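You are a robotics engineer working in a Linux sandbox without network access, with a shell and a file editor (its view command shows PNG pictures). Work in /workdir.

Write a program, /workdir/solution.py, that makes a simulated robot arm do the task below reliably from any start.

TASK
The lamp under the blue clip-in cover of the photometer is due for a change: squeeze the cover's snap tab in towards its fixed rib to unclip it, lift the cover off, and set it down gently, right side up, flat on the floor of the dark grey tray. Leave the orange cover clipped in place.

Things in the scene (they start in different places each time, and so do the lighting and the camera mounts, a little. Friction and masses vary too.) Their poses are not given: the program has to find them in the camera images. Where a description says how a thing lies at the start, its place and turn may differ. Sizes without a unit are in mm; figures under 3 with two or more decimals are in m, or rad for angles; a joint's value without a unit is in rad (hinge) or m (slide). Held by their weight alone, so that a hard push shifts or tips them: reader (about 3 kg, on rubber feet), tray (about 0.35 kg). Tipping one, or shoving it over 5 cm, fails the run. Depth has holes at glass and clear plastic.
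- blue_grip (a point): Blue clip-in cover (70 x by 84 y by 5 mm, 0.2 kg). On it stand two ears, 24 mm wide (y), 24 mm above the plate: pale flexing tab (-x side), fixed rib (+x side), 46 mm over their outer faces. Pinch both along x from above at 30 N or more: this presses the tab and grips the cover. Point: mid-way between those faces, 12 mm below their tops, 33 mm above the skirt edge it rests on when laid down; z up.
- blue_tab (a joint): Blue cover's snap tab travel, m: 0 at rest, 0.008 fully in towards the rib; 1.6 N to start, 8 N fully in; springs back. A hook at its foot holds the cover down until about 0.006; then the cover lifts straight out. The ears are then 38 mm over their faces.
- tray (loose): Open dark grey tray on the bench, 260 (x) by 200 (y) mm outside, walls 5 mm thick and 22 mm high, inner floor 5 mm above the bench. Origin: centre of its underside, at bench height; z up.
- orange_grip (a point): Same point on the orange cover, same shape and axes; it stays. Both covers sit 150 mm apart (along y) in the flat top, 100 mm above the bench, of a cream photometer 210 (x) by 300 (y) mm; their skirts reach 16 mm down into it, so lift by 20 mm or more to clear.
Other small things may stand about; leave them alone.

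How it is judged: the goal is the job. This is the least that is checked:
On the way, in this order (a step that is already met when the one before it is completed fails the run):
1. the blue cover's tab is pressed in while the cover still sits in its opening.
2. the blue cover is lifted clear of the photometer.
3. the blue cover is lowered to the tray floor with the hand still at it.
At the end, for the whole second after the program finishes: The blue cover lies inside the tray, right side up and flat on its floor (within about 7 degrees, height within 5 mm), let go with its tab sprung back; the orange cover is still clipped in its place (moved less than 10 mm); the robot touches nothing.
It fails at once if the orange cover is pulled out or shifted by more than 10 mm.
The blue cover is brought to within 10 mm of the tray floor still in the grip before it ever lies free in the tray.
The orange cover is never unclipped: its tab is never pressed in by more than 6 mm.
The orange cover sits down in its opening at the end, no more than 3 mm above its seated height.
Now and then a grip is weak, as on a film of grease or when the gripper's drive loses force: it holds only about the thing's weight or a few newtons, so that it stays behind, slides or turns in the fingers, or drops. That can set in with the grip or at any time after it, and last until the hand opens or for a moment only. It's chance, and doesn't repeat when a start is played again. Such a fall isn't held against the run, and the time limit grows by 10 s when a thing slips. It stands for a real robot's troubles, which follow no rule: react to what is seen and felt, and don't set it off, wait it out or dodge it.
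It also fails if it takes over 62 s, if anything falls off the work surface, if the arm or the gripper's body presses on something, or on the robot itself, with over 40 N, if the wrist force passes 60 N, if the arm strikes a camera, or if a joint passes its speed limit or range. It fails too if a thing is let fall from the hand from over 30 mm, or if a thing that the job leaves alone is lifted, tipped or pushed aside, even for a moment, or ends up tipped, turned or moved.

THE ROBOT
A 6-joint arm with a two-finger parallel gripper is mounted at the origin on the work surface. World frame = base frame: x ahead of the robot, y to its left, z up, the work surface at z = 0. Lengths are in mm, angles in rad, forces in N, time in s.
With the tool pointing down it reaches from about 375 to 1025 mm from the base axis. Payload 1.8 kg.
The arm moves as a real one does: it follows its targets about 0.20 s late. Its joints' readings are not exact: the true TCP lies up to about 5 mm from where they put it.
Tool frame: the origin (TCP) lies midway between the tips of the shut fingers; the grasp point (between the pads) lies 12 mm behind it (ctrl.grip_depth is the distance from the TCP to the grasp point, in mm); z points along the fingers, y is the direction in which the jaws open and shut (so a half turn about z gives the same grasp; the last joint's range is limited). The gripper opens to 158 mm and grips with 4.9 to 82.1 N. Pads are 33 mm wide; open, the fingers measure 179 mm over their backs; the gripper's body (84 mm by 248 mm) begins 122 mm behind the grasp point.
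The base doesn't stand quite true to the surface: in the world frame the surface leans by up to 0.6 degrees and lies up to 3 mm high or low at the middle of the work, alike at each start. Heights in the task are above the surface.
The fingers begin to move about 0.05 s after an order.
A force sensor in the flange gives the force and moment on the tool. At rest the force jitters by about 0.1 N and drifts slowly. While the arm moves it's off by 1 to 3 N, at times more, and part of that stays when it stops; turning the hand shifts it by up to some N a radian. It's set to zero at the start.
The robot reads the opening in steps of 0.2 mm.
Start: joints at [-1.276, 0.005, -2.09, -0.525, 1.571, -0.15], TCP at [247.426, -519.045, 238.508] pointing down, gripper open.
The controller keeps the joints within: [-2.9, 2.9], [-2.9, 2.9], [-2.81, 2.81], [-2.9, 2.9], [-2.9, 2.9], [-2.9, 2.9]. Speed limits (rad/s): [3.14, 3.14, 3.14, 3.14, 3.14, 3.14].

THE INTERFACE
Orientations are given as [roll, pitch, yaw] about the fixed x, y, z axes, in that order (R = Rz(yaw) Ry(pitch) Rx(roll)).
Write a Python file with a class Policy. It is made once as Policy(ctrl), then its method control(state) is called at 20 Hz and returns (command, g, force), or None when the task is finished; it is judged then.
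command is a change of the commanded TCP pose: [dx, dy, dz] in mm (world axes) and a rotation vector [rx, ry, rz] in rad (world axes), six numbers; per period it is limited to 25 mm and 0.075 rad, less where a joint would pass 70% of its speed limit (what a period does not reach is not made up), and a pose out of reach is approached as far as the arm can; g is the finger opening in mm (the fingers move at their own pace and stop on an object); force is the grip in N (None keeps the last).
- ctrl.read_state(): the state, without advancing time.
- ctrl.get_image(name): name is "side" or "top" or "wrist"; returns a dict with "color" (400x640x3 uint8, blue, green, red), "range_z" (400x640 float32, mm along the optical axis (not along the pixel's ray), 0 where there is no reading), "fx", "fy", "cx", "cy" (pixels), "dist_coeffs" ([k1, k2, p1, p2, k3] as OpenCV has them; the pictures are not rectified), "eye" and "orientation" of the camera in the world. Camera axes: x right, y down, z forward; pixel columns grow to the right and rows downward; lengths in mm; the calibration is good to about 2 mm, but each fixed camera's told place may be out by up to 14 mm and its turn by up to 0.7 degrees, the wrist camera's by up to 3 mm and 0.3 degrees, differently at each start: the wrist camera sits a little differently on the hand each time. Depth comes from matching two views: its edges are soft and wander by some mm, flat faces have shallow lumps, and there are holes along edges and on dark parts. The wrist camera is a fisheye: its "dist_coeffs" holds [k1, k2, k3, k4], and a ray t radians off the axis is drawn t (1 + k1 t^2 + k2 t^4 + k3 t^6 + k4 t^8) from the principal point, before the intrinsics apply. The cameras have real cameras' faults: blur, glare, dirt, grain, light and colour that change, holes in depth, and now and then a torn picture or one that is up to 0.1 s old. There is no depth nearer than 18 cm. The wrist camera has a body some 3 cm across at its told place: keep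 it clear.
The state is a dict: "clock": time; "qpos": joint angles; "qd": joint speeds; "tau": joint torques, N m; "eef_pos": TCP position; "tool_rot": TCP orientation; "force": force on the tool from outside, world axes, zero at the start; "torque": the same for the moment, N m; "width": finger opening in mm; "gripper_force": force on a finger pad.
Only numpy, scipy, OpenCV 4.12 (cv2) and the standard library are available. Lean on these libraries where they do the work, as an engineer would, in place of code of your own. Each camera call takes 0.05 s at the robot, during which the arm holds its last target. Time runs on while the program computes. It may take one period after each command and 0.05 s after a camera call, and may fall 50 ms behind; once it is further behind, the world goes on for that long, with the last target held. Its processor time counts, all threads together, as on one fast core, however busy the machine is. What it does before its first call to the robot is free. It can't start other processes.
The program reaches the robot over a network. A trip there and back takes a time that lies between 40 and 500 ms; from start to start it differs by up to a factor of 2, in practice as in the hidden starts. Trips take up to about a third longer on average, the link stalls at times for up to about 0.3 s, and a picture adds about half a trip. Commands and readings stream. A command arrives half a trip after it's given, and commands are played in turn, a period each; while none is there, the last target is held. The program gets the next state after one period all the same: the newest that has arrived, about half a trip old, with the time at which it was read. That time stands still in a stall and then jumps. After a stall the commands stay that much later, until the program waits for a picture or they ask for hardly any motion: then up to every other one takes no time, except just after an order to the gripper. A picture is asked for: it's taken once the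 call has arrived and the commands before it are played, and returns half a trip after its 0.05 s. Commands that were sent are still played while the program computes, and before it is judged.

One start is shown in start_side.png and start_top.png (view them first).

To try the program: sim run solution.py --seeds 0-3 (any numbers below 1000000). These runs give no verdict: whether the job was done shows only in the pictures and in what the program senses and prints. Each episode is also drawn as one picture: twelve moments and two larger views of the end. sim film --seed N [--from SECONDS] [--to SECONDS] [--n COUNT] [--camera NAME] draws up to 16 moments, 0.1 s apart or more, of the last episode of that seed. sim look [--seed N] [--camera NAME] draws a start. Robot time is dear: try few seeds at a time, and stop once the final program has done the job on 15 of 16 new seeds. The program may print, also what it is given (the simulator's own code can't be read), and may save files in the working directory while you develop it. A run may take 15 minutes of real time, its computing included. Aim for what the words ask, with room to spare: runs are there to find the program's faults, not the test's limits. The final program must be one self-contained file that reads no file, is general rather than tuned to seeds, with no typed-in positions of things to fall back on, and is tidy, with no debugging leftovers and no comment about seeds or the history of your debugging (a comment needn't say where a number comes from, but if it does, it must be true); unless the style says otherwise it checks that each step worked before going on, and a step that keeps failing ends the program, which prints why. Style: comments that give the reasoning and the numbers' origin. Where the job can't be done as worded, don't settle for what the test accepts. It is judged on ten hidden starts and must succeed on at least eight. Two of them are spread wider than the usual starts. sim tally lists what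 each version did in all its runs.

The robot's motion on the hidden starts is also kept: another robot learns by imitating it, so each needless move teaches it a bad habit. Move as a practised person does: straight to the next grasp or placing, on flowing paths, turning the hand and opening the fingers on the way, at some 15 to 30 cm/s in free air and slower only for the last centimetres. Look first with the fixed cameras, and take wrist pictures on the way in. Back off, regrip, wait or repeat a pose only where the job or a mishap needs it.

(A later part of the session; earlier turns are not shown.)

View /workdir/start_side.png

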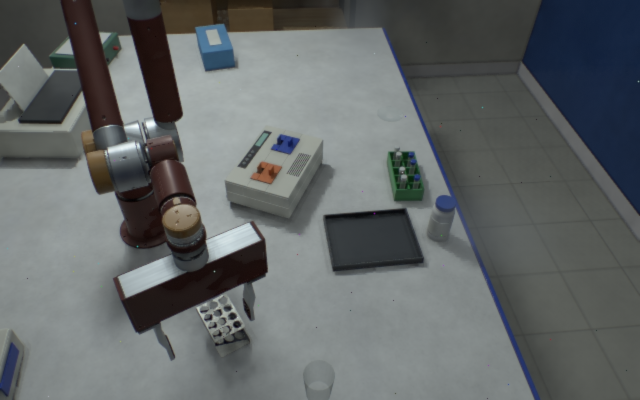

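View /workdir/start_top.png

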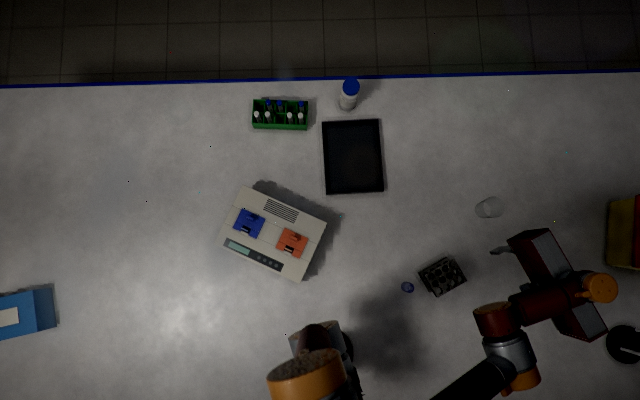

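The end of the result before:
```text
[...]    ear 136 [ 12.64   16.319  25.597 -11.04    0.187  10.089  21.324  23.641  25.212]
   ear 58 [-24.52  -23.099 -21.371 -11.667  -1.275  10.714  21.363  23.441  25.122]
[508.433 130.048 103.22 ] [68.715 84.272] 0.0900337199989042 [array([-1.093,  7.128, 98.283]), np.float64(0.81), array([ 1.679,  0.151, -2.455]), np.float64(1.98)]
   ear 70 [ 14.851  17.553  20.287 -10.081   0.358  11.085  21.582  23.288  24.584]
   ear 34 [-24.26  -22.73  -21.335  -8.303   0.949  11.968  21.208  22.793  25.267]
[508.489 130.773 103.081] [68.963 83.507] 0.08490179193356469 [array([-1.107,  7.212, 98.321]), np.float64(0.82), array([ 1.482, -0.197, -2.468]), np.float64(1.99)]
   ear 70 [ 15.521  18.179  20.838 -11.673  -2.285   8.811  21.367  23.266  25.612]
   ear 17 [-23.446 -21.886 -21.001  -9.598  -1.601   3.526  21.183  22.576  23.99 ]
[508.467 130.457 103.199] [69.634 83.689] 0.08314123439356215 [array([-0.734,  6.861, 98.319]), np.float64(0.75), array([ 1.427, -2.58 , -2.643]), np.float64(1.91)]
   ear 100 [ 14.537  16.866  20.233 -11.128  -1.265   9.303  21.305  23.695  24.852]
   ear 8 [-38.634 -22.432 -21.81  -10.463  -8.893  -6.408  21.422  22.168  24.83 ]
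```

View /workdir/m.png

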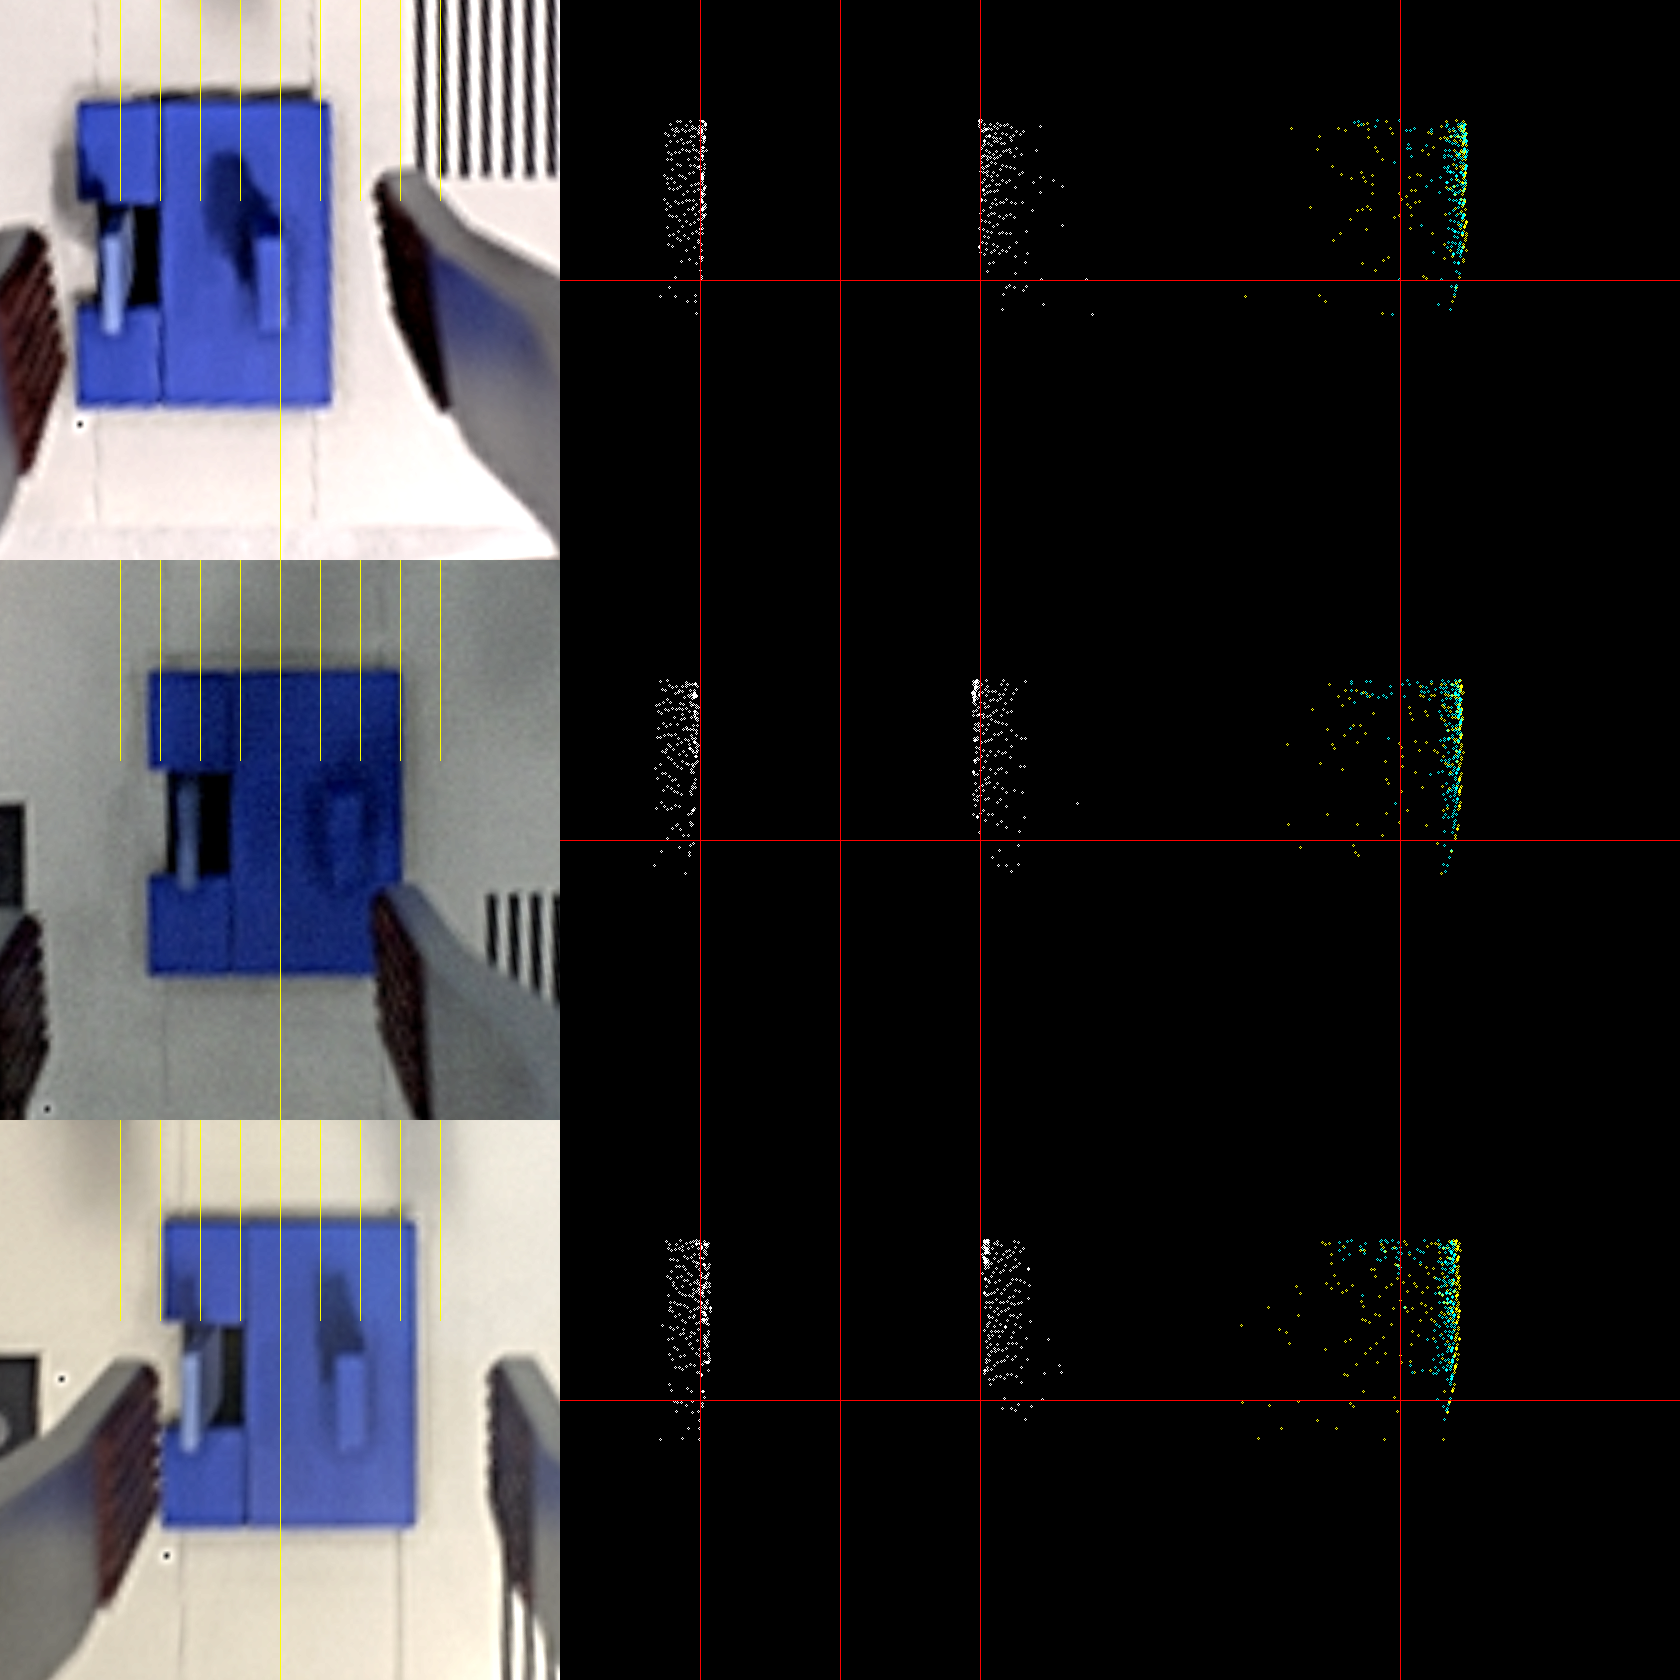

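```bash
cd /workdir; cat > solution.py <<'E'
"""Unclip the photometer's blue cover and lay it in the tray.

A fixed camera finds the photometer, the cover and the tray to within some
30 mm. The wrist camera then measures the cover on the way down to it, and the
tray floor on the way down to that. The finger opening tells whether the cover
is held; if it slips, it is looked for and picked up where it lies.

Lengths are in mm, angles in rad, forces in N. The cover's frame has its origin
at the centre of the plate's top face, x from the tab to the rib, and z up.
"""
from collections import namedtuple

import cv2
import numpy as np
from scipy.optimize import least_squares
from scipy.spatial.transform import Rotation

cv2.setNumThreads(1)  # the time of all threads counts, so more would gain nothing

# Sizes from the task description.
READER_SIZE, READER_TOP = (210.0, 300.0), 100.0
TRAY_SIZE, TRAY_WALL, TRAY_RIM, TRAY_FLOOR = (260.0, 200.0), 5.0, 22.0, 5.0
PLATE_SIZE, PLATE_THICKNESS = (70.0, 84.0), 5.0
EAR_HEIGHT = 24.0
SKIRT_DEPTH = 21.0  # plate top to skirt edge: 33 - 12
PINCHED_WIDTH = 38.0
UNHOOKED_WIDTH = 40.0  # 46 over the ears, less the 6 of travel that frees the hook
# Measured in wrist pictures: the rib's outer face is at x = 21, so the pinched
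# ears centre on 21 - 38 / 2, and the tab stands in a notch around x = -24.
PINCH_X, NOTCH_X = 2.0, -24.0

# The robot, from its description. Commands are changes of the commanded pose,
# which starts at the stated pose; the first readings lie 5 mm off that.
PERIOD = 0.05
START_TCP = (247.426, -519.045, 238.508)
START_YAW = -1.126  # first joint less last joint
LAST_JOINT_RANGE = 2.7  # 2.9 with a margin
REACH = (330.0, 1060.0)  # 375 to 1025, widened by the fixed cameras' error

GRIP_FORCE = 45.0  # half as much again as the 30 that is asked for
LOOK_OPENING = 100.0  # the fingers stay out of the camera's view of the plate
ENTRY_OPENING = 64.0  # 5 clear of the tab and 13 clear of the rib
SHUT_OPENING = 20.0  # well short of the ears, so that an empty hand shows
TIP_GAP = 5.0  # fingertips above the plate; the camera's mount may be 3 out
LOOK_HEIGHT = 85.0  # fingertips above the plate for the wrist picture
HOVER_GAP = 40.0  # skirt above the tray floor for the wrist picture: clears the rim
CLEARANCE = 17.0  # skirt above the tallest thing that it passes over
CRUISE, CARRY, NEAR, CREEP = 270.0, 220.0, 60.0, 12.0  # mm/s
ACCELERATION = 550.0  # mm/s^2
TURN_RATE = 0.9  # rad/s; the controller allows 1.5
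BUMP_FORCE = 12.0  # well over the sensor's 3 N error, well under the 60 N limit
TOUCH_FORCE = 2.5  # over the cover's own weight of 2
MAX_TILT = np.radians(20)  # keeps the ends of the hand's wide body high
MAX_ATTEMPTS = 5

UP = np.array([0.0, 0.0, 1.0])
Pose = namedtuple("Pose", "pos rot")
Rectangle = namedtuple("Rectangle", "centre yaw score")
Scene = namedtuple("Scene", "cover tray_centre obstacles")


class Mishap(Exception):
    """A step did not work, but the cover can be looked for and picked again."""


class Failure(Exception):
    """The job cannot go on."""


# ---------------------------------------------------------------- geometry

def turn(yaw):
    return Rotation.from_rotvec(yaw * UP)


def lean(normal):
    """The shortest rotation that takes the vertical to `normal`."""
    return Rotation.align_vectors([normal], [UP])[0]


def heading(rot):
    x_axis = rot.apply([1.0, 0.0, 0.0])
    return np.arctan2(x_axis[1], x_axis[0])


def wrap(angle):
    return (angle + np.pi) % (2 * np.pi) - np.pi


def tilt(normal):
    return np.arccos(np.clip(normal[2], -1.0, 1.0))


def flat_distance(points, centre):
    return np.linalg.norm(points[..., :2] - centre[:2], axis=-1)


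def fit_plane(points, tolerance):
    """The plane that holds most of the points: a point on it and its upward normal."""
    rng = np.random.default_rng(0)
    few = points[rng.integers(len(points), size=400)]
    a, b, c = points[rng.integers(len(points), size=(3, 80))]
    normals = np.cross(b - a, c - a)
    lengths = np.linalg.norm(normals, axis=1, keepdims=True)
    normals /= lengths + 1e-9
    votes = (np.abs(few @ normals.T - (a * normals).sum(1)) < tolerance).sum(0)
    best = np.argmax(votes * (lengths[:, 0] > 1e-3))
    origin, normal = a[best], normals[best]
    for _ in range(3):
        inliers = points[np.abs((points - origin) @ normal) < tolerance]
        origin = inliers.mean(0)
        normal = np.linalg.eigh((inliers - origin).T @ (inliers - origin))[1][:, 0]
    return origin, normal if normal[2] > 0 else -normal


def plane_height(plane, xy):
    origin, normal = plane
    return origin[2] - (xy[..., :2] - origin[:2]) @ normal[:2] / normal[2]


def grid(x_range, y_range, cell):
    """Points of the plane z = 0; rows run along y and columns along x."""
    x, y = np.meshgrid(np.arange(*x_range, cell), np.arange(*y_range, cell))
    return np.stack([x, y, np.zeros_like(x)], -1)


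def rectangle_distance(xy, centre, yaw, size):
    """How far the points lie outside a rectangle's outline (negative inside)."""
    c, s = np.cos(yaw), np.sin(yaw)
    local = (xy[..., :2] - centre[:2]) @ np.array([[c, -s], [s, c]])
    return (np.abs(local) - np.divide(size, 2)).max(-1)


def find_rectangle(values, points, size, band, yaw_step):
    """The rectangle of a given size whose inner band most outscores its outer band."""
    cell = np.linalg.norm(points[0, 1] - points[0, 0])
    half = np.ceil((np.hypot(*size) / 2 + band) / cell) * cell
    offsets = grid((-half, half + cell / 2), (-half, half + cell / 2), cell)
    best = Rectangle(None, 0.0, -np.inf)
    for yaw in np.arange(-np.pi / 2, np.pi / 2, yaw_step):
        d = rectangle_distance(offsets, np.zeros(2), yaw, size)
        inner, outer = (d < 0) & (d > -band), (d > 0) & (d < band)
        kernel = (inner / inner.sum() - outer / outer.sum()).astype(np.float32)
        scores = cv2.filter2D(values.astype(np.float32), -1, kernel,
                              borderType=cv2.BORDER_REPLICATE)
        _, score, _, (col, row) = cv2.minMaxLoc(scores)
        if score > best.score:
            best = Rectangle(points[row, col], yaw, score)
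    return best


def rounded_path(start, corners, end):
    """A dense polyline; each corner is (point, rounding before it, rounding after it)."""
    t = np.linspace(0.0, 1.0, 24)[:, None]
    pieces = [start[None]]
    for (corner, before, after), target in zip(corners, [c[0] for c in corners[1:]] + [end]):
        back, ahead = pieces[-1][-1] - corner, target - corner
        a = corner + back * min(1.0, before / (np.linalg.norm(back) + 1e-9))
        b = corner + ahead * min(1.0, after / (np.linalg.norm(ahead) + 1e-9))
        pieces.append((1 - t) ** 2 * a + 2 * t * (1 - t) * corner + t ** 2 * b)
    return np.vstack(pieces + [end[None]])


# -------------------------------------------------------------- perception

class View:
    """One picture, with its depth as points in the world."""

    STEP = {"wrist": 1, "top": 2, "side": 2}
    ray_tables = {}

    def __init__(self, image, name):
        self.fisheye = name == "wrist"
        self.K = np.array([[image["fx"], 0, image["cx"]], [0, image["fy"], image["cy"]], [0, 0, 1]])
        self.dist = np.asarray(image["dist_coeffs"], float)
        self.eye = np.asarray(image["eye"], float)
        self.R = Rotation.from_euler("xyz", image["orientation"]).as_matrix()
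        self.color = cv2.GaussianBlur(image["color"].astype(np.float32), (3, 3), 0.7)
        depth = image["range_z"]
        if name not in self.ray_tables:
            self.ray_tables[name] = self.rays(depth.shape)
        self.valid = depth > 0
        self.points = (self.ray_tables[name] * depth[..., None]) @ self.R.T + self.eye
        # Blue against the other channels as a ratio, so that shade changes it
        # little; the 8 keeps the grain of dark parts from counting as colour.
        blue, green, red = cv2.split(self.color + 8)
        self.blueness = np.log(blue / np.maximum(green, red))

    def rays(self, shape):
        pixels = grid((0.0, shape[1]), (0.0, shape[0]), 1.0)[..., :2].reshape(-1, 1, 2)
        undistort = cv2.fisheye.undistortPoints if self.fisheye else cv2.undistortPoints
        xy = undistort(np.ascontiguousarray(pixels), self.K, self.dist).reshape(*shape, 2)
        return np.dstack([xy, np.ones(shape)])

    def sample(self, picture, points, outside=0.0):
        """What `picture` shows at a grid of world points."""
        local = ((points - self.eye) @ self.R).reshape(-1, 1, 3)
        project = cv2.fisheye.projectPoints if self.fisheye else cv2.projectPoints
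        uv = project(local, np.zeros(3), np.zeros(3), self.K, self.dist)[0]
        uv = uv.reshape(*points.shape[:2], 2).astype(np.float32)
        return cv2.remap(picture.astype(np.float32), uv, None, cv2.INTER_LINEAR,
                         borderValue=outside)

    def cloud(self, step):
        return self.points[::step, ::step][self.valid[::step, ::step]]


def survey(view):
    """Cover, tray and tall things as a fixed camera sees them; None if it does not."""
    cloud = view.cloud(3)
    radius = flat_distance(cloud, np.zeros(2))
    # A fixed camera's errors put the bench up to about 30 high or low.
    near = cloud[(radius > REACH[0]) & (radius < REACH[1]) & (np.abs(cloud[:, 2]) < 40)]
    if len(near) < 500:
        return None
    bench = fit_plane(near, 6.0)
    height = np.where(view.valid, view.points[..., 2] - plane_height(bench, view.points), 0.0)
    table = grid((100.0, REACH[1] + 100), (-800.0, 800.0), 6.0)
    table[..., 2] = plane_height(bench, table)

    # The photometer is the one slab of its size and height.
    top = table + READER_TOP * UP
    slab = view.sample(np.abs(height - READER_TOP - 5) < 25, top)
    reader = find_rectangle(slab, top, READER_SIZE, 24.0, np.radians(4))
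    if reader.score < 0.55:
        return None

    # The cover is the blue patch on it. Looking only there leaves out the bench's
    # other blue things, and the cream around it gives the colour of the light.
    lid = turn(reader.yaw).apply(grid((-70.0, 70.0), (-140.0, 140.0), 2.0).reshape(-1, 3))
    lid = lid[:, None] + reader.centre + PLATE_THICKNESS * UP
    blueness = view.sample(view.blueness, lid)[:, 0]
    cream, blue = np.percentile(blueness, [50, 95])
    if blue - cream < 0.15:
        return None
    centre = np.median(lid[blueness > (cream + blue) / 2, 0], axis=0)
    centre[2] = READER_TOP + PLATE_THICKNESS

    # The tray hardly shows in depth: it is the dark rectangle at bench level.
    # Anything at another level (the arm, the room's floor) counts as bare bench.
    rim = table + TRAY_RIM / 2 * UP
    darkness = view.sample(-np.log(view.color.mean(2) + 8), rim)
    low = view.sample(np.abs(height - 10) < 35, rim) > 0.99
    darkness[~low] = np.median(darkness[low])
    tray = find_rectangle(darkness, rim, TRAY_SIZE, 24.0, np.radians(6))
    if tray.score < 0.35:
        return None

    # Obstacles: what stands taller than the orange cover's ears, short of the arm.
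    tall = cv2.erode(((height > READER_TOP + 25) & (height < 220)).astype(np.uint8), None) > 0
    obstacles = np.column_stack([view.points[tall][:, :2], height[tall]])
    return Scene(Pose(centre, turn(reader.yaw)), np.append(tray.centre[:2], TRAY_FLOOR), obstacles)


def find_blue_patch(view, guess, radius):
    """Points of the cover-sized blue patch nearest to `guess`; None if there is none."""
    near = view.valid & (flat_distance(view.points, guess) < radius + 100)
    if near.sum() < 200:
        return None
    mask = (view.blueness > np.median(view.blueness[near]) + 0.22) & near
    count, labels, stats, _ = cv2.connectedComponentsWithStats(mask.astype(np.uint8))
    best, best_distance = None, radius
    for label in np.flatnonzero(stats[:, cv2.CC_STAT_AREA] > 120):
        if label == 0:
            continue
        points = view.points[labels == label]
        centre = np.median(points, axis=0)
        points = points[np.linalg.norm(points - centre, axis=1) < 100]
        if len(points) < 100:
            continue
        # An even patch is sqrt(12) standard deviations long. Bottle caps are
        # shorter than the plate, the bench's blue edge is narrower.
        spans = np.sqrt(12 * np.linalg.eigvalsh(np.cov(points.T)).clip(0))
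        distance = flat_distance(centre, guess)
        if 60 < spans[2] < 115 and spans[1] > 25 and distance < best_distance:
            best, best_distance = points, distance
    return best


def fit_cover(view, patch):
    """The cover's pose from its blue patch in a wrist picture; None if it does not fit."""
    origin, normal = fit_plane(patch, 2.0)
    frame = lean(normal)
    flat = grid((-90.0, 90.0), (-90.0, 90.0), 1.0)
    blueness = view.sample(view.blueness, flat @ frame.as_matrix().T + origin)
    inner = flat_distance(flat, np.zeros(2)) < 25
    around, blue = np.percentile(blueness, 40), np.percentile(blueness[inner], 60)
    mask = (blueness > (around + blue) / 2).astype(np.uint8)
    rough = find_rectangle(mask[::3, ::3], flat[::3, ::3], PLATE_SIZE, 12.0, np.radians(8))

    # Fit the outline. The robust loss ignores the notch and any part that a finger
    # hides; the fourth unknown takes up the even shrinking that blur causes.
    edge = flat[cv2.morphologyEx(mask, cv2.MORPH_GRADIENT, np.ones((3, 3))) > 0]
    edge = edge[np.abs(rectangle_distance(edge, rough.centre, rough.yaw, PLATE_SIZE)) < 7]
    if rough.score < 0.5 or len(edge) < 200:
        return None
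    fit = least_squares(lambda q: rectangle_distance(edge, q, q[2], PLATE_SIZE) - q[3],
                        [*rough.centre[:2], rough.yaw, 0.0], loss="cauchy",
                        x_scale=[1, 1, 0.03, 1], ftol=1e-4)
    # The outline is 280 long without the notch and the edge is 2 cells thick; a torn
    # picture or a cover seen from its side matches much less of it.
    if (np.abs(fit.fun) < 1.5).sum() < 340 or abs(fit.x[3]) > 2.5:
        return None
    centre, yaw = np.append(fit.x[:2], 0.0), fit.x[2]

    def blue_share(side):
        spot = centre + turn(yaw).apply([side * NOTCH_X, 0.0, 0.0])
        return mask[rectangle_distance(flat, spot, yaw, (20.0, 26.0)) < 0].mean()

    if blue_share(1) > blue_share(-1):  # the notch, and so the tab, is at the other end
        yaw += np.pi
    return Pose(origin + frame.apply(centre), frame * turn(yaw))


def ears_up(view, cover):
    """Whether what stands on the plate is the ears, and not the skirt around its rim."""
    blue = view.valid & (view.blueness > 0.2) & (flat_distance(view.points, cover.pos) < 60)
    local = cover.rot.inv().apply(view.points[blue] - cover.pos)
    raised = local[(local[:, 2] > 10) & (local[:, 2] < EAR_HEIGHT + 4)]
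    return len(raised) > 10 and np.mean(np.abs(raised[:, 1]) < 17) > 0.75


def jaw_offset(view, state):
    """Where along the jaw axis the wrist camera sees the middle of the fingers.

    It should be at zero, so this is the camera's mounting error in the one
    direction in which the pinch has no play.
    """
    tool = Rotation.from_euler("xyz", state["tool_rot"]).as_matrix()
    tcp = view.eye - tool @ CAMERA_IN_TOOL
    local = (view.points[view.valid & (view.points[..., 2] > tcp[2] - 20)] - tcp) @ tool
    local = local[(np.abs(local[:, 0]) < 22) & (local[:, 2] > -40) & (local[:, 2] < -8)]
    middles = []
    for side in (1, -1):
        y = local[np.abs(side * local[:, 1] - state["width"] / 2 - 4) < 12, 1]
        if len(y) < 40:
            return 0.0
        middles.append(np.mean(np.percentile(y, [10, 90])))
    return float(np.clip(np.mean(middles), -4.0, 4.0))


CAMERA_IN_TOOL = np.array([74.66, -7.41, -228.22])


def tray_floor_height(view, centre):
    """Height of the tray's floor at `centre`; None if too little of it shows.

    The dark floor leaves holes in the depth; the bench around it then serves.
    """
    cloud = view.cloud(2)
    cloud = cloud[np.abs(cloud[:, 2] - centre[2]) < 18]
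    distance = flat_distance(cloud, centre)
    floor, bench = cloud[distance < 75], cloud[(distance > 180) & (distance < 300)]
    if len(floor) > 200:
        return np.median(floor[:, 2])
    if len(bench) > 200:
        return plane_height(fit_plane(bench, 2.5), centre) + TRAY_FLOOR
    return None


def find_tray(view, centre):
    """The tray's rim in a wrist picture, close to `centre`; None if it does not show."""
    rim = grid((-240.0, 240.0), (-240.0, 240.0), 6.0) + centre + (TRAY_RIM - TRAY_FLOOR) * UP
    darkness = view.sample(-np.log(view.color.mean(2) + 8), rim)
    return find_rectangle(darkness, rim, TRAY_SIZE, 18.0, np.radians(6))


# ------------------------------------------------------------------ the job

class Policy:
    """The job is written as a generator that yields one command per period."""

    def __init__(self, ctrl):
        self.ctrl = ctrl
        self.state = None
        self.pos = np.array(START_TCP)
        self.rot = Rotation.from_euler("xyz", [np.pi, 0.0, START_YAW])
        self.opening = LOOK_OPENING
        self.scene = None
        self.cover = None  # best knowledge of the cover's pose
        self.tray = None  # centre of the tray's floor
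        self.holding = False
        self.steps = self.job()

    def control(self, state):
        self.state = state
        try:
            return next(self.steps, None)
        except Failure as reason:
            print(f"Stopped: {reason}")
            return None

    def job(self):
        self.look_around()
        for attempt in range(MAX_ATTEMPTS):
            try:
                yield from self.approach(first=attempt == 0)
                yield from self.pinch()
                yield from self.carry()
                yield from self.set_down()
                yield from self.let_go()
                print("Done: the blue cover lies in the tray.")
                return
            except Mishap as reason:
                print(f"At {self.state['clock']:.1f} s: {reason}")
                self.holding = False
        yield from self.back_off()
        raise Failure(f"the cover was not laid in the tray in {MAX_ATTEMPTS} attempts")

    # ---- motion

    def command(self, pos, rot):
        """One period's command. While the cover is held, each one checks that it still is."""
        if self.holding and self.state["width"] < PINCHED_WIDTH - 5:
            self.cover = self.cover._replace(pos=self.state["eef_pos"] - TIP_GAP * UP)
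            raise Mishap("the cover slipped out of the fingers")
        change = np.concatenate([pos - self.pos, (rot * self.rot.inv()).as_rotvec()])
        self.pos, self.rot = pos, rot
        return change, self.opening, GRIP_FORCE

    def hold(self, seconds, until=lambda: False):
        for _ in range(round(seconds / PERIOD)):
            if until():
                return True
            yield self.command(self.pos, self.rot)
        return until()

    def arrived(self, tolerance):
        return np.linalg.norm(self.state["eef_pos"] - self.pos) < tolerance

    def move(self, end, rot=None, corners=(), speed=CRUISE, slow_start=0.0, slow_end=0.0,
             turn_span=(0.0, 1.0), guard=True):
        """Follow a rounded path from rest to rest, turning over `turn_span` of its length.

        The first `slow_start` and last `slow_end` mm are taken at the NEAR speed.
        """
        path = rounded_path(self.pos, list(corners), end)
        along = np.append(0.0, np.cumsum(np.linalg.norm(np.diff(path, axis=0), axis=1)))
        length = max(along[-1], 1e-3)
        start_rot = self.rot
        swing = np.zeros(3) if rot is None else (rot * start_rot.inv()).as_rotvec()
        # The turn eases in and out, so its peak rate is 1.5 times its mean.
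        turn_length = length * (turn_span[1] - turn_span[0])
        speed = min(speed, TURN_RATE * turn_length / (1.5 * np.linalg.norm(swing) + 1e-9))

        s = np.linspace(0.0, length, 400)
        limit = np.minimum(speed ** 2, 2 * ACCELERATION * np.minimum(s, length - s))
        for slow, covered in ((slow_start, s), (slow_end, length - s)):
            if slow > 0:
                limit = np.minimum(limit, NEAR ** 2 + 2 * ACCELERATION * (covered - slow).clip(0))
        v = np.sqrt(limit)
        times = np.append(0.0, np.cumsum(2 * np.diff(s) / (v[1:] + v[:-1])))

        rest_force = self.state["force"]
        for t in np.linspace(0.0, times[-1], int(np.ceil(times[-1] / PERIOD)) + 1)[1:]:
            if guard and np.linalg.norm(self.state["force"] - rest_force) > BUMP_FORCE:
                yield from self.give_way()
                raise Mishap("the hand met an unexpected force")
            covered = np.interp(t, times, s)
            u = np.clip((covered - length * turn_span[0]) / turn_length, 0.0, 1.0)
            yield self.command(np.array([np.interp(covered, along, p) for p in path.T]),
                               Rotation.from_rotvec(swing * u * u * (3 - 2 * u)) * start_rot)

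    def give_way(self):
        """Take the target, which runs ahead of the arm, back to where the arm is."""
        for step in np.linspace(self.pos, self.state["eef_pos"], 5)[1:]:
            yield self.command(step, self.rot)

    def back_off(self):
        self.opening = ENTRY_OPENING
        yield from self.hold(0.3)
        yield from self.move(self.pos + 50 * UP, guard=False)

    def hand_rotation(self, cover):
        """Jaws along the cover's x: of the two such ways, the nearer that the last joint allows."""
        yaw, joint = heading(self.rot), self.state["qpos"][5]
        base_swing = wrap(np.arctan2(cover.pos[1], cover.pos[0]) - np.arctan2(self.pos[1], self.pos[0]))
        turns = [wrap(heading(cover.rot) + side * np.pi / 2 - yaw) for side in (1, -1)]
        turns += [t - 2 * np.pi * np.sign(t) for t in turns]
        best = min(turns, key=lambda t: abs(t) + 100 * (abs(joint + base_swing - t) > LAST_JOINT_RANGE))
        leaning = lean(cover.rot.apply(UP)).as_rotvec()
        leaning *= min(1.0, MAX_TILT / (np.linalg.norm(leaning) + 1e-9))
        return Rotation.from_rotvec(leaning) * Rotation.from_euler("xyz", [np.pi, 0.0, yaw + best])

    # ---- looking

    def picture(self, name):
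        return View(self.ctrl.get_image(name), name)

    def look_around(self):
        # The top camera has the better view; a second picture gets past a torn one.
        for name in ("top", "top", "side", "top", "side"):
            self.scene = survey(self.picture(name))
            if self.scene is not None:
                self.cover, self.tray = self.scene.cover, self.scene.tray_centre
                return
        raise Failure("the fixed cameras do not show the photometer, its blue cover and the tray")

    # ---- steps

    def approach(self, first):
        cover = self.cover
        above = cover.pos + LOOK_HEIGHT * UP
        if not first:
            yield from self.back_off()
        self.opening = LOOK_OPENING
        yield from self.move(above, self.hand_rotation(cover), [(above + 30 * UP, 150, 30)],
                             turn_span=(0.0, 0.9))
        yield from self.hold(0.1)
        for _ in range(3):
            view = self.picture("wrist")
            patch = find_blue_patch(view, cover.pos, 150)
            seen = None if patch is None else fit_cover(view, patch)
            if seen is not None:
                break
        else:
            raise Failure("the wrist camera does not show the cover")
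        shift = self.rot.apply([0.0, jaw_offset(view, self.state), 0.0])
        self.cover = Pose(seen.pos - shift, seen.rot)
        if first:
            self.tray = self.tray + self.cover.pos - cover.pos

    def pinch(self):
        cover = self.cover
        rot = self.hand_rotation(cover)
        axis = -rot.apply(UP)
        grip = cover.pos + cover.rot.apply([PINCH_X, 0.0, TIP_GAP])
        self.opening = ENTRY_OPENING
        yield from self.move(grip, rot, [(grip + 50 * axis, 30, 20)], speed=150.0, slow_end=15.0,
                             turn_span=(0.0, 0.6))
        yield from self.hold(1.0, until=lambda: self.arrived(5.0))
        self.opening = SHUT_OPENING
        pinched = lambda: (PINCHED_WIDTH - 2 < self.state["width"] < UNHOOKED_WIDTH
                           and self.state["gripper_force"] > 30)
        if not (yield from self.hold(1.5, until=pinched)):
            raise Mishap(f"the pinch failed, at {self.state['width']:.1f} mm")
        self.holding = True

    def carry(self):
        hang = TIP_GAP + SKIRT_DEPTH
        height = READER_TOP + PLATE_THICKNESS + EAR_HEIGHT + CLEARANCE + hang
        hover = self.tray + (HOVER_GAP + hang) * UP
        corners = [(np.append(self.pos[:2], height), 32, 60), (np.append(hover[:2], height), 80, 70)]
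        yield from self.move(hover, None, corners, speed=CARRY, slow_start=15.0, guard=False)

    def set_down(self):
        yield from self.hold(0.1)
        view = self.picture("wrist")
        floor = tray_floor_height(view, self.tray)
        blue = view.valid & (view.blueness > 0.25) & (flat_distance(view.points, self.pos) < 60)
        plate = fit_plane(view.points[blue], 2.0)
        tcp_z = view.eye[2] - self.rot.apply(CAMERA_IN_TOOL)[2]
        hang = tcp_z - plane_height(plate, self.pos) + SKIRT_DEPTH
        print("floor", floor, self.tray, "hang", hang, plate[1], blue.sum(), find_tray(view, self.tray))
        yield from self.move(np.append(self.pos[:2], floor + hang - 1.0), speed=150.0, slow_end=15.0,
                             guard=False)
        yield from self.hold(1.2)

    def let_go(self):
        self.holding = False
        self.opening = ENTRY_OPENING
        yield from self.hold(1.0, until=lambda: self.state["width"] > 50)
        self.opening = LOOK_OPENING
        yield from self.move(self.pos + 80 * UP, guard=False)
        yield from self.hold(0.1)
        view = self.picture("wrist")
        patch = find_blue_patch(view, self.pos, 150)
        seen = fit_cover(view, patch)
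        print(seen.pos, seen.rot.as_euler("xyz"), ears_up(view, seen), find_tray(view, self.tray))
E
cat > devtail.py <<'E'

import pickle as _pk, time as _tm
_Base=Policy
class _C:
    def __init__(s,c,o): s.c=c;s.o=o;s.grip_depth=c.grip_depth
    def read_state(s): return s.c.read_state()
    def get_image(s,n):
        im=s.c.get_image(n);s.o.ims.append((n,im,s.o.state,s.o.pos.copy()));return im
class Policy(_Base):
    def __init__(s,c):
        s.ims=[];s.log=[];s.id='%d'%(_tm.time()*1000%1e9)
        super().__init__(_C(c,s))
    def control(s,st):
        r=None
        try:
            t=_tm.process_time();r=super().control(st);t=_tm.process_time()-t
            g=s.steps.gi_yieldfrom
            s.log.append((st,s.pos.copy(),s.opening,g.__name__ if g else '',t))
        finally:
            if r is None:
                print('log',s.id,'cpu',[round(l[4],2) for l in s.log if l[4]>.03])
                _pk.dump((s.log,s.ims),open('/workdir/d/r_%s.pkl'%s.id,'wb'))
        return r
E
cat > t1.py <<'E'
import time,pickle,glob
from solution import *
np.set_printoptions(precision=3,suppress=True,linewidth=200)
for f in sorted(glob.glob('d/cap*')):
    d=pickle.load(open(f,'rb'))
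    for n in('top','side'):
        t=time.process_time();s=survey(View(d[n],n));print(n,round(time.process_time()-t,2),s and (s.cover.pos,round(heading(s.cover.rot),2),s.tray_centre,len(s.obstacles)))
for f in sorted(glob.glob('d/ex*')):
    log,ims=pickle.load(open(f,'rb'))
    for n,im,st in ims[1:4]:
        t=time.process_time();v=View(im,n);t1=time.process_time();p=find_blue_patch(v,st['eef_pos'],150);t2=time.process_time();c=fit_cover(v,p);t3=time.process_time()
        print(c.pos,c.rot.as_euler('xyz'),ears_up(v,c),jaw_offset(v,st),np.diff([t,t1,t2,t3,time.process_time()]))
E
OMP_NUM_THREADS=1 python3 t1.py
```

```text
top 0.5 (array([ 398.876, -242.762,  105.   ]), np.float64(0.17), array([586., 262.,   5.]), 347)
side 0.3 None
top 0.42 (array([523.509, 126.936, 105.   ]), np.float64(0.1), array([ 634., -140.,    5.]), 701)
side 0.42 (array([527.789, 140.235, 105.   ]), np.float64(0.1), array([ 670., -152.,    5.]), 2800)
top 0.43 (array([545.998, -77.058, 105.   ]), np.float64(-0.03), array([562., 202.,   5.]), 122)
side 0.4 (array([551.208, -73.239, 105.   ]), np.float64(-0.03), array([568., 208.,   5.]), 5310)
top 0.43 (array([669.409, 116.025, 105.   ]), np.float64(-0.17), array([ 526., -260.,    5.]), 123)
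side 0.41 (array([665.579, 105.73 , 105.   ]), np.float64(-0.17), array([ 526., -266.,    5.]), 2533)
top 0.39 (array([545.339, 117.426, 105.   ]), np.float64(0.31), array([ 676., -104.,    5.]), 260)
side 0.41 (array([561.461, 131.191, 105.   ]), np.float64(0.31), array([694., -86.,   5.]), 5240)
top 0.41 (array([ 405.908, -164.463,  105.   ]), np.float64(-0.03), array([526., 124.,   5.]), 454)
side 0.19 None
top 0.37 (array([ 605.702, -127.97 ,  105.   ]), np.float64(-0.1), array([592., 142.,   5.]), 141)
side 0.37 (array([ 596.975, -118.5  ,  105.   ]), np.float64(-0.1), array([580., 160.,   5.]), 3860)
top 0.37 (array([461.675, 326.782, 105.   ]), np.float64(0.59), array([466., -98.,   5.]), 877)
side 0.37 (array([461.196, 322.406, 105.   ]), np.float64(0.52), array([466., -98.,   5.]), 5629)
[542.735 -63.204 104.37 ] [ 0.013 -0.004 -0.044] True 1.3876411074968118 [0.037 0.016 0.041 0.014]
[542.73  -62.853 104.269] [ 0.008 -0.006 -0.041] True 0.7507668436965886 [0.012 0.015 0.04  0.011]
[542.765 -63.186 104.296] [ 0.009 -0.005 -0.043] True 0.8812513525988557 [0.008 0.011 0.031 0.011]
[ 411.597 -258.144  102.055] [ 0.009 -0.005  0.169] True -1.0544167904735104 [0.008 0.01  0.032 0.011]
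[ 411.702 -258.15   102.131] [ 0.01  -0.003  0.168] True -0.8390982547679968 [0.008 0.01  0.031 0.011]
[ 411.719 -258.345  101.987] [ 0.007 -0.007  0.167] True -1.0994408230429613 [0.007 0.011 0.041 0.013]
[508.556 130.02  103.132] [ 0.006 -0.007  0.086] True 2.037780976907925 [0.01  0.013 0.043 0.013]
[508.608 130.584 103.083] [ 0.006 -0.005  0.084] True 1.6993639750118987 [0.008 0.013 0.047 0.015]
[508.762 130.273 103.258] [ 0.008 -0.001  0.089] True 1.7272402583002489 [0.011 0.015 0.046 0.015]
```

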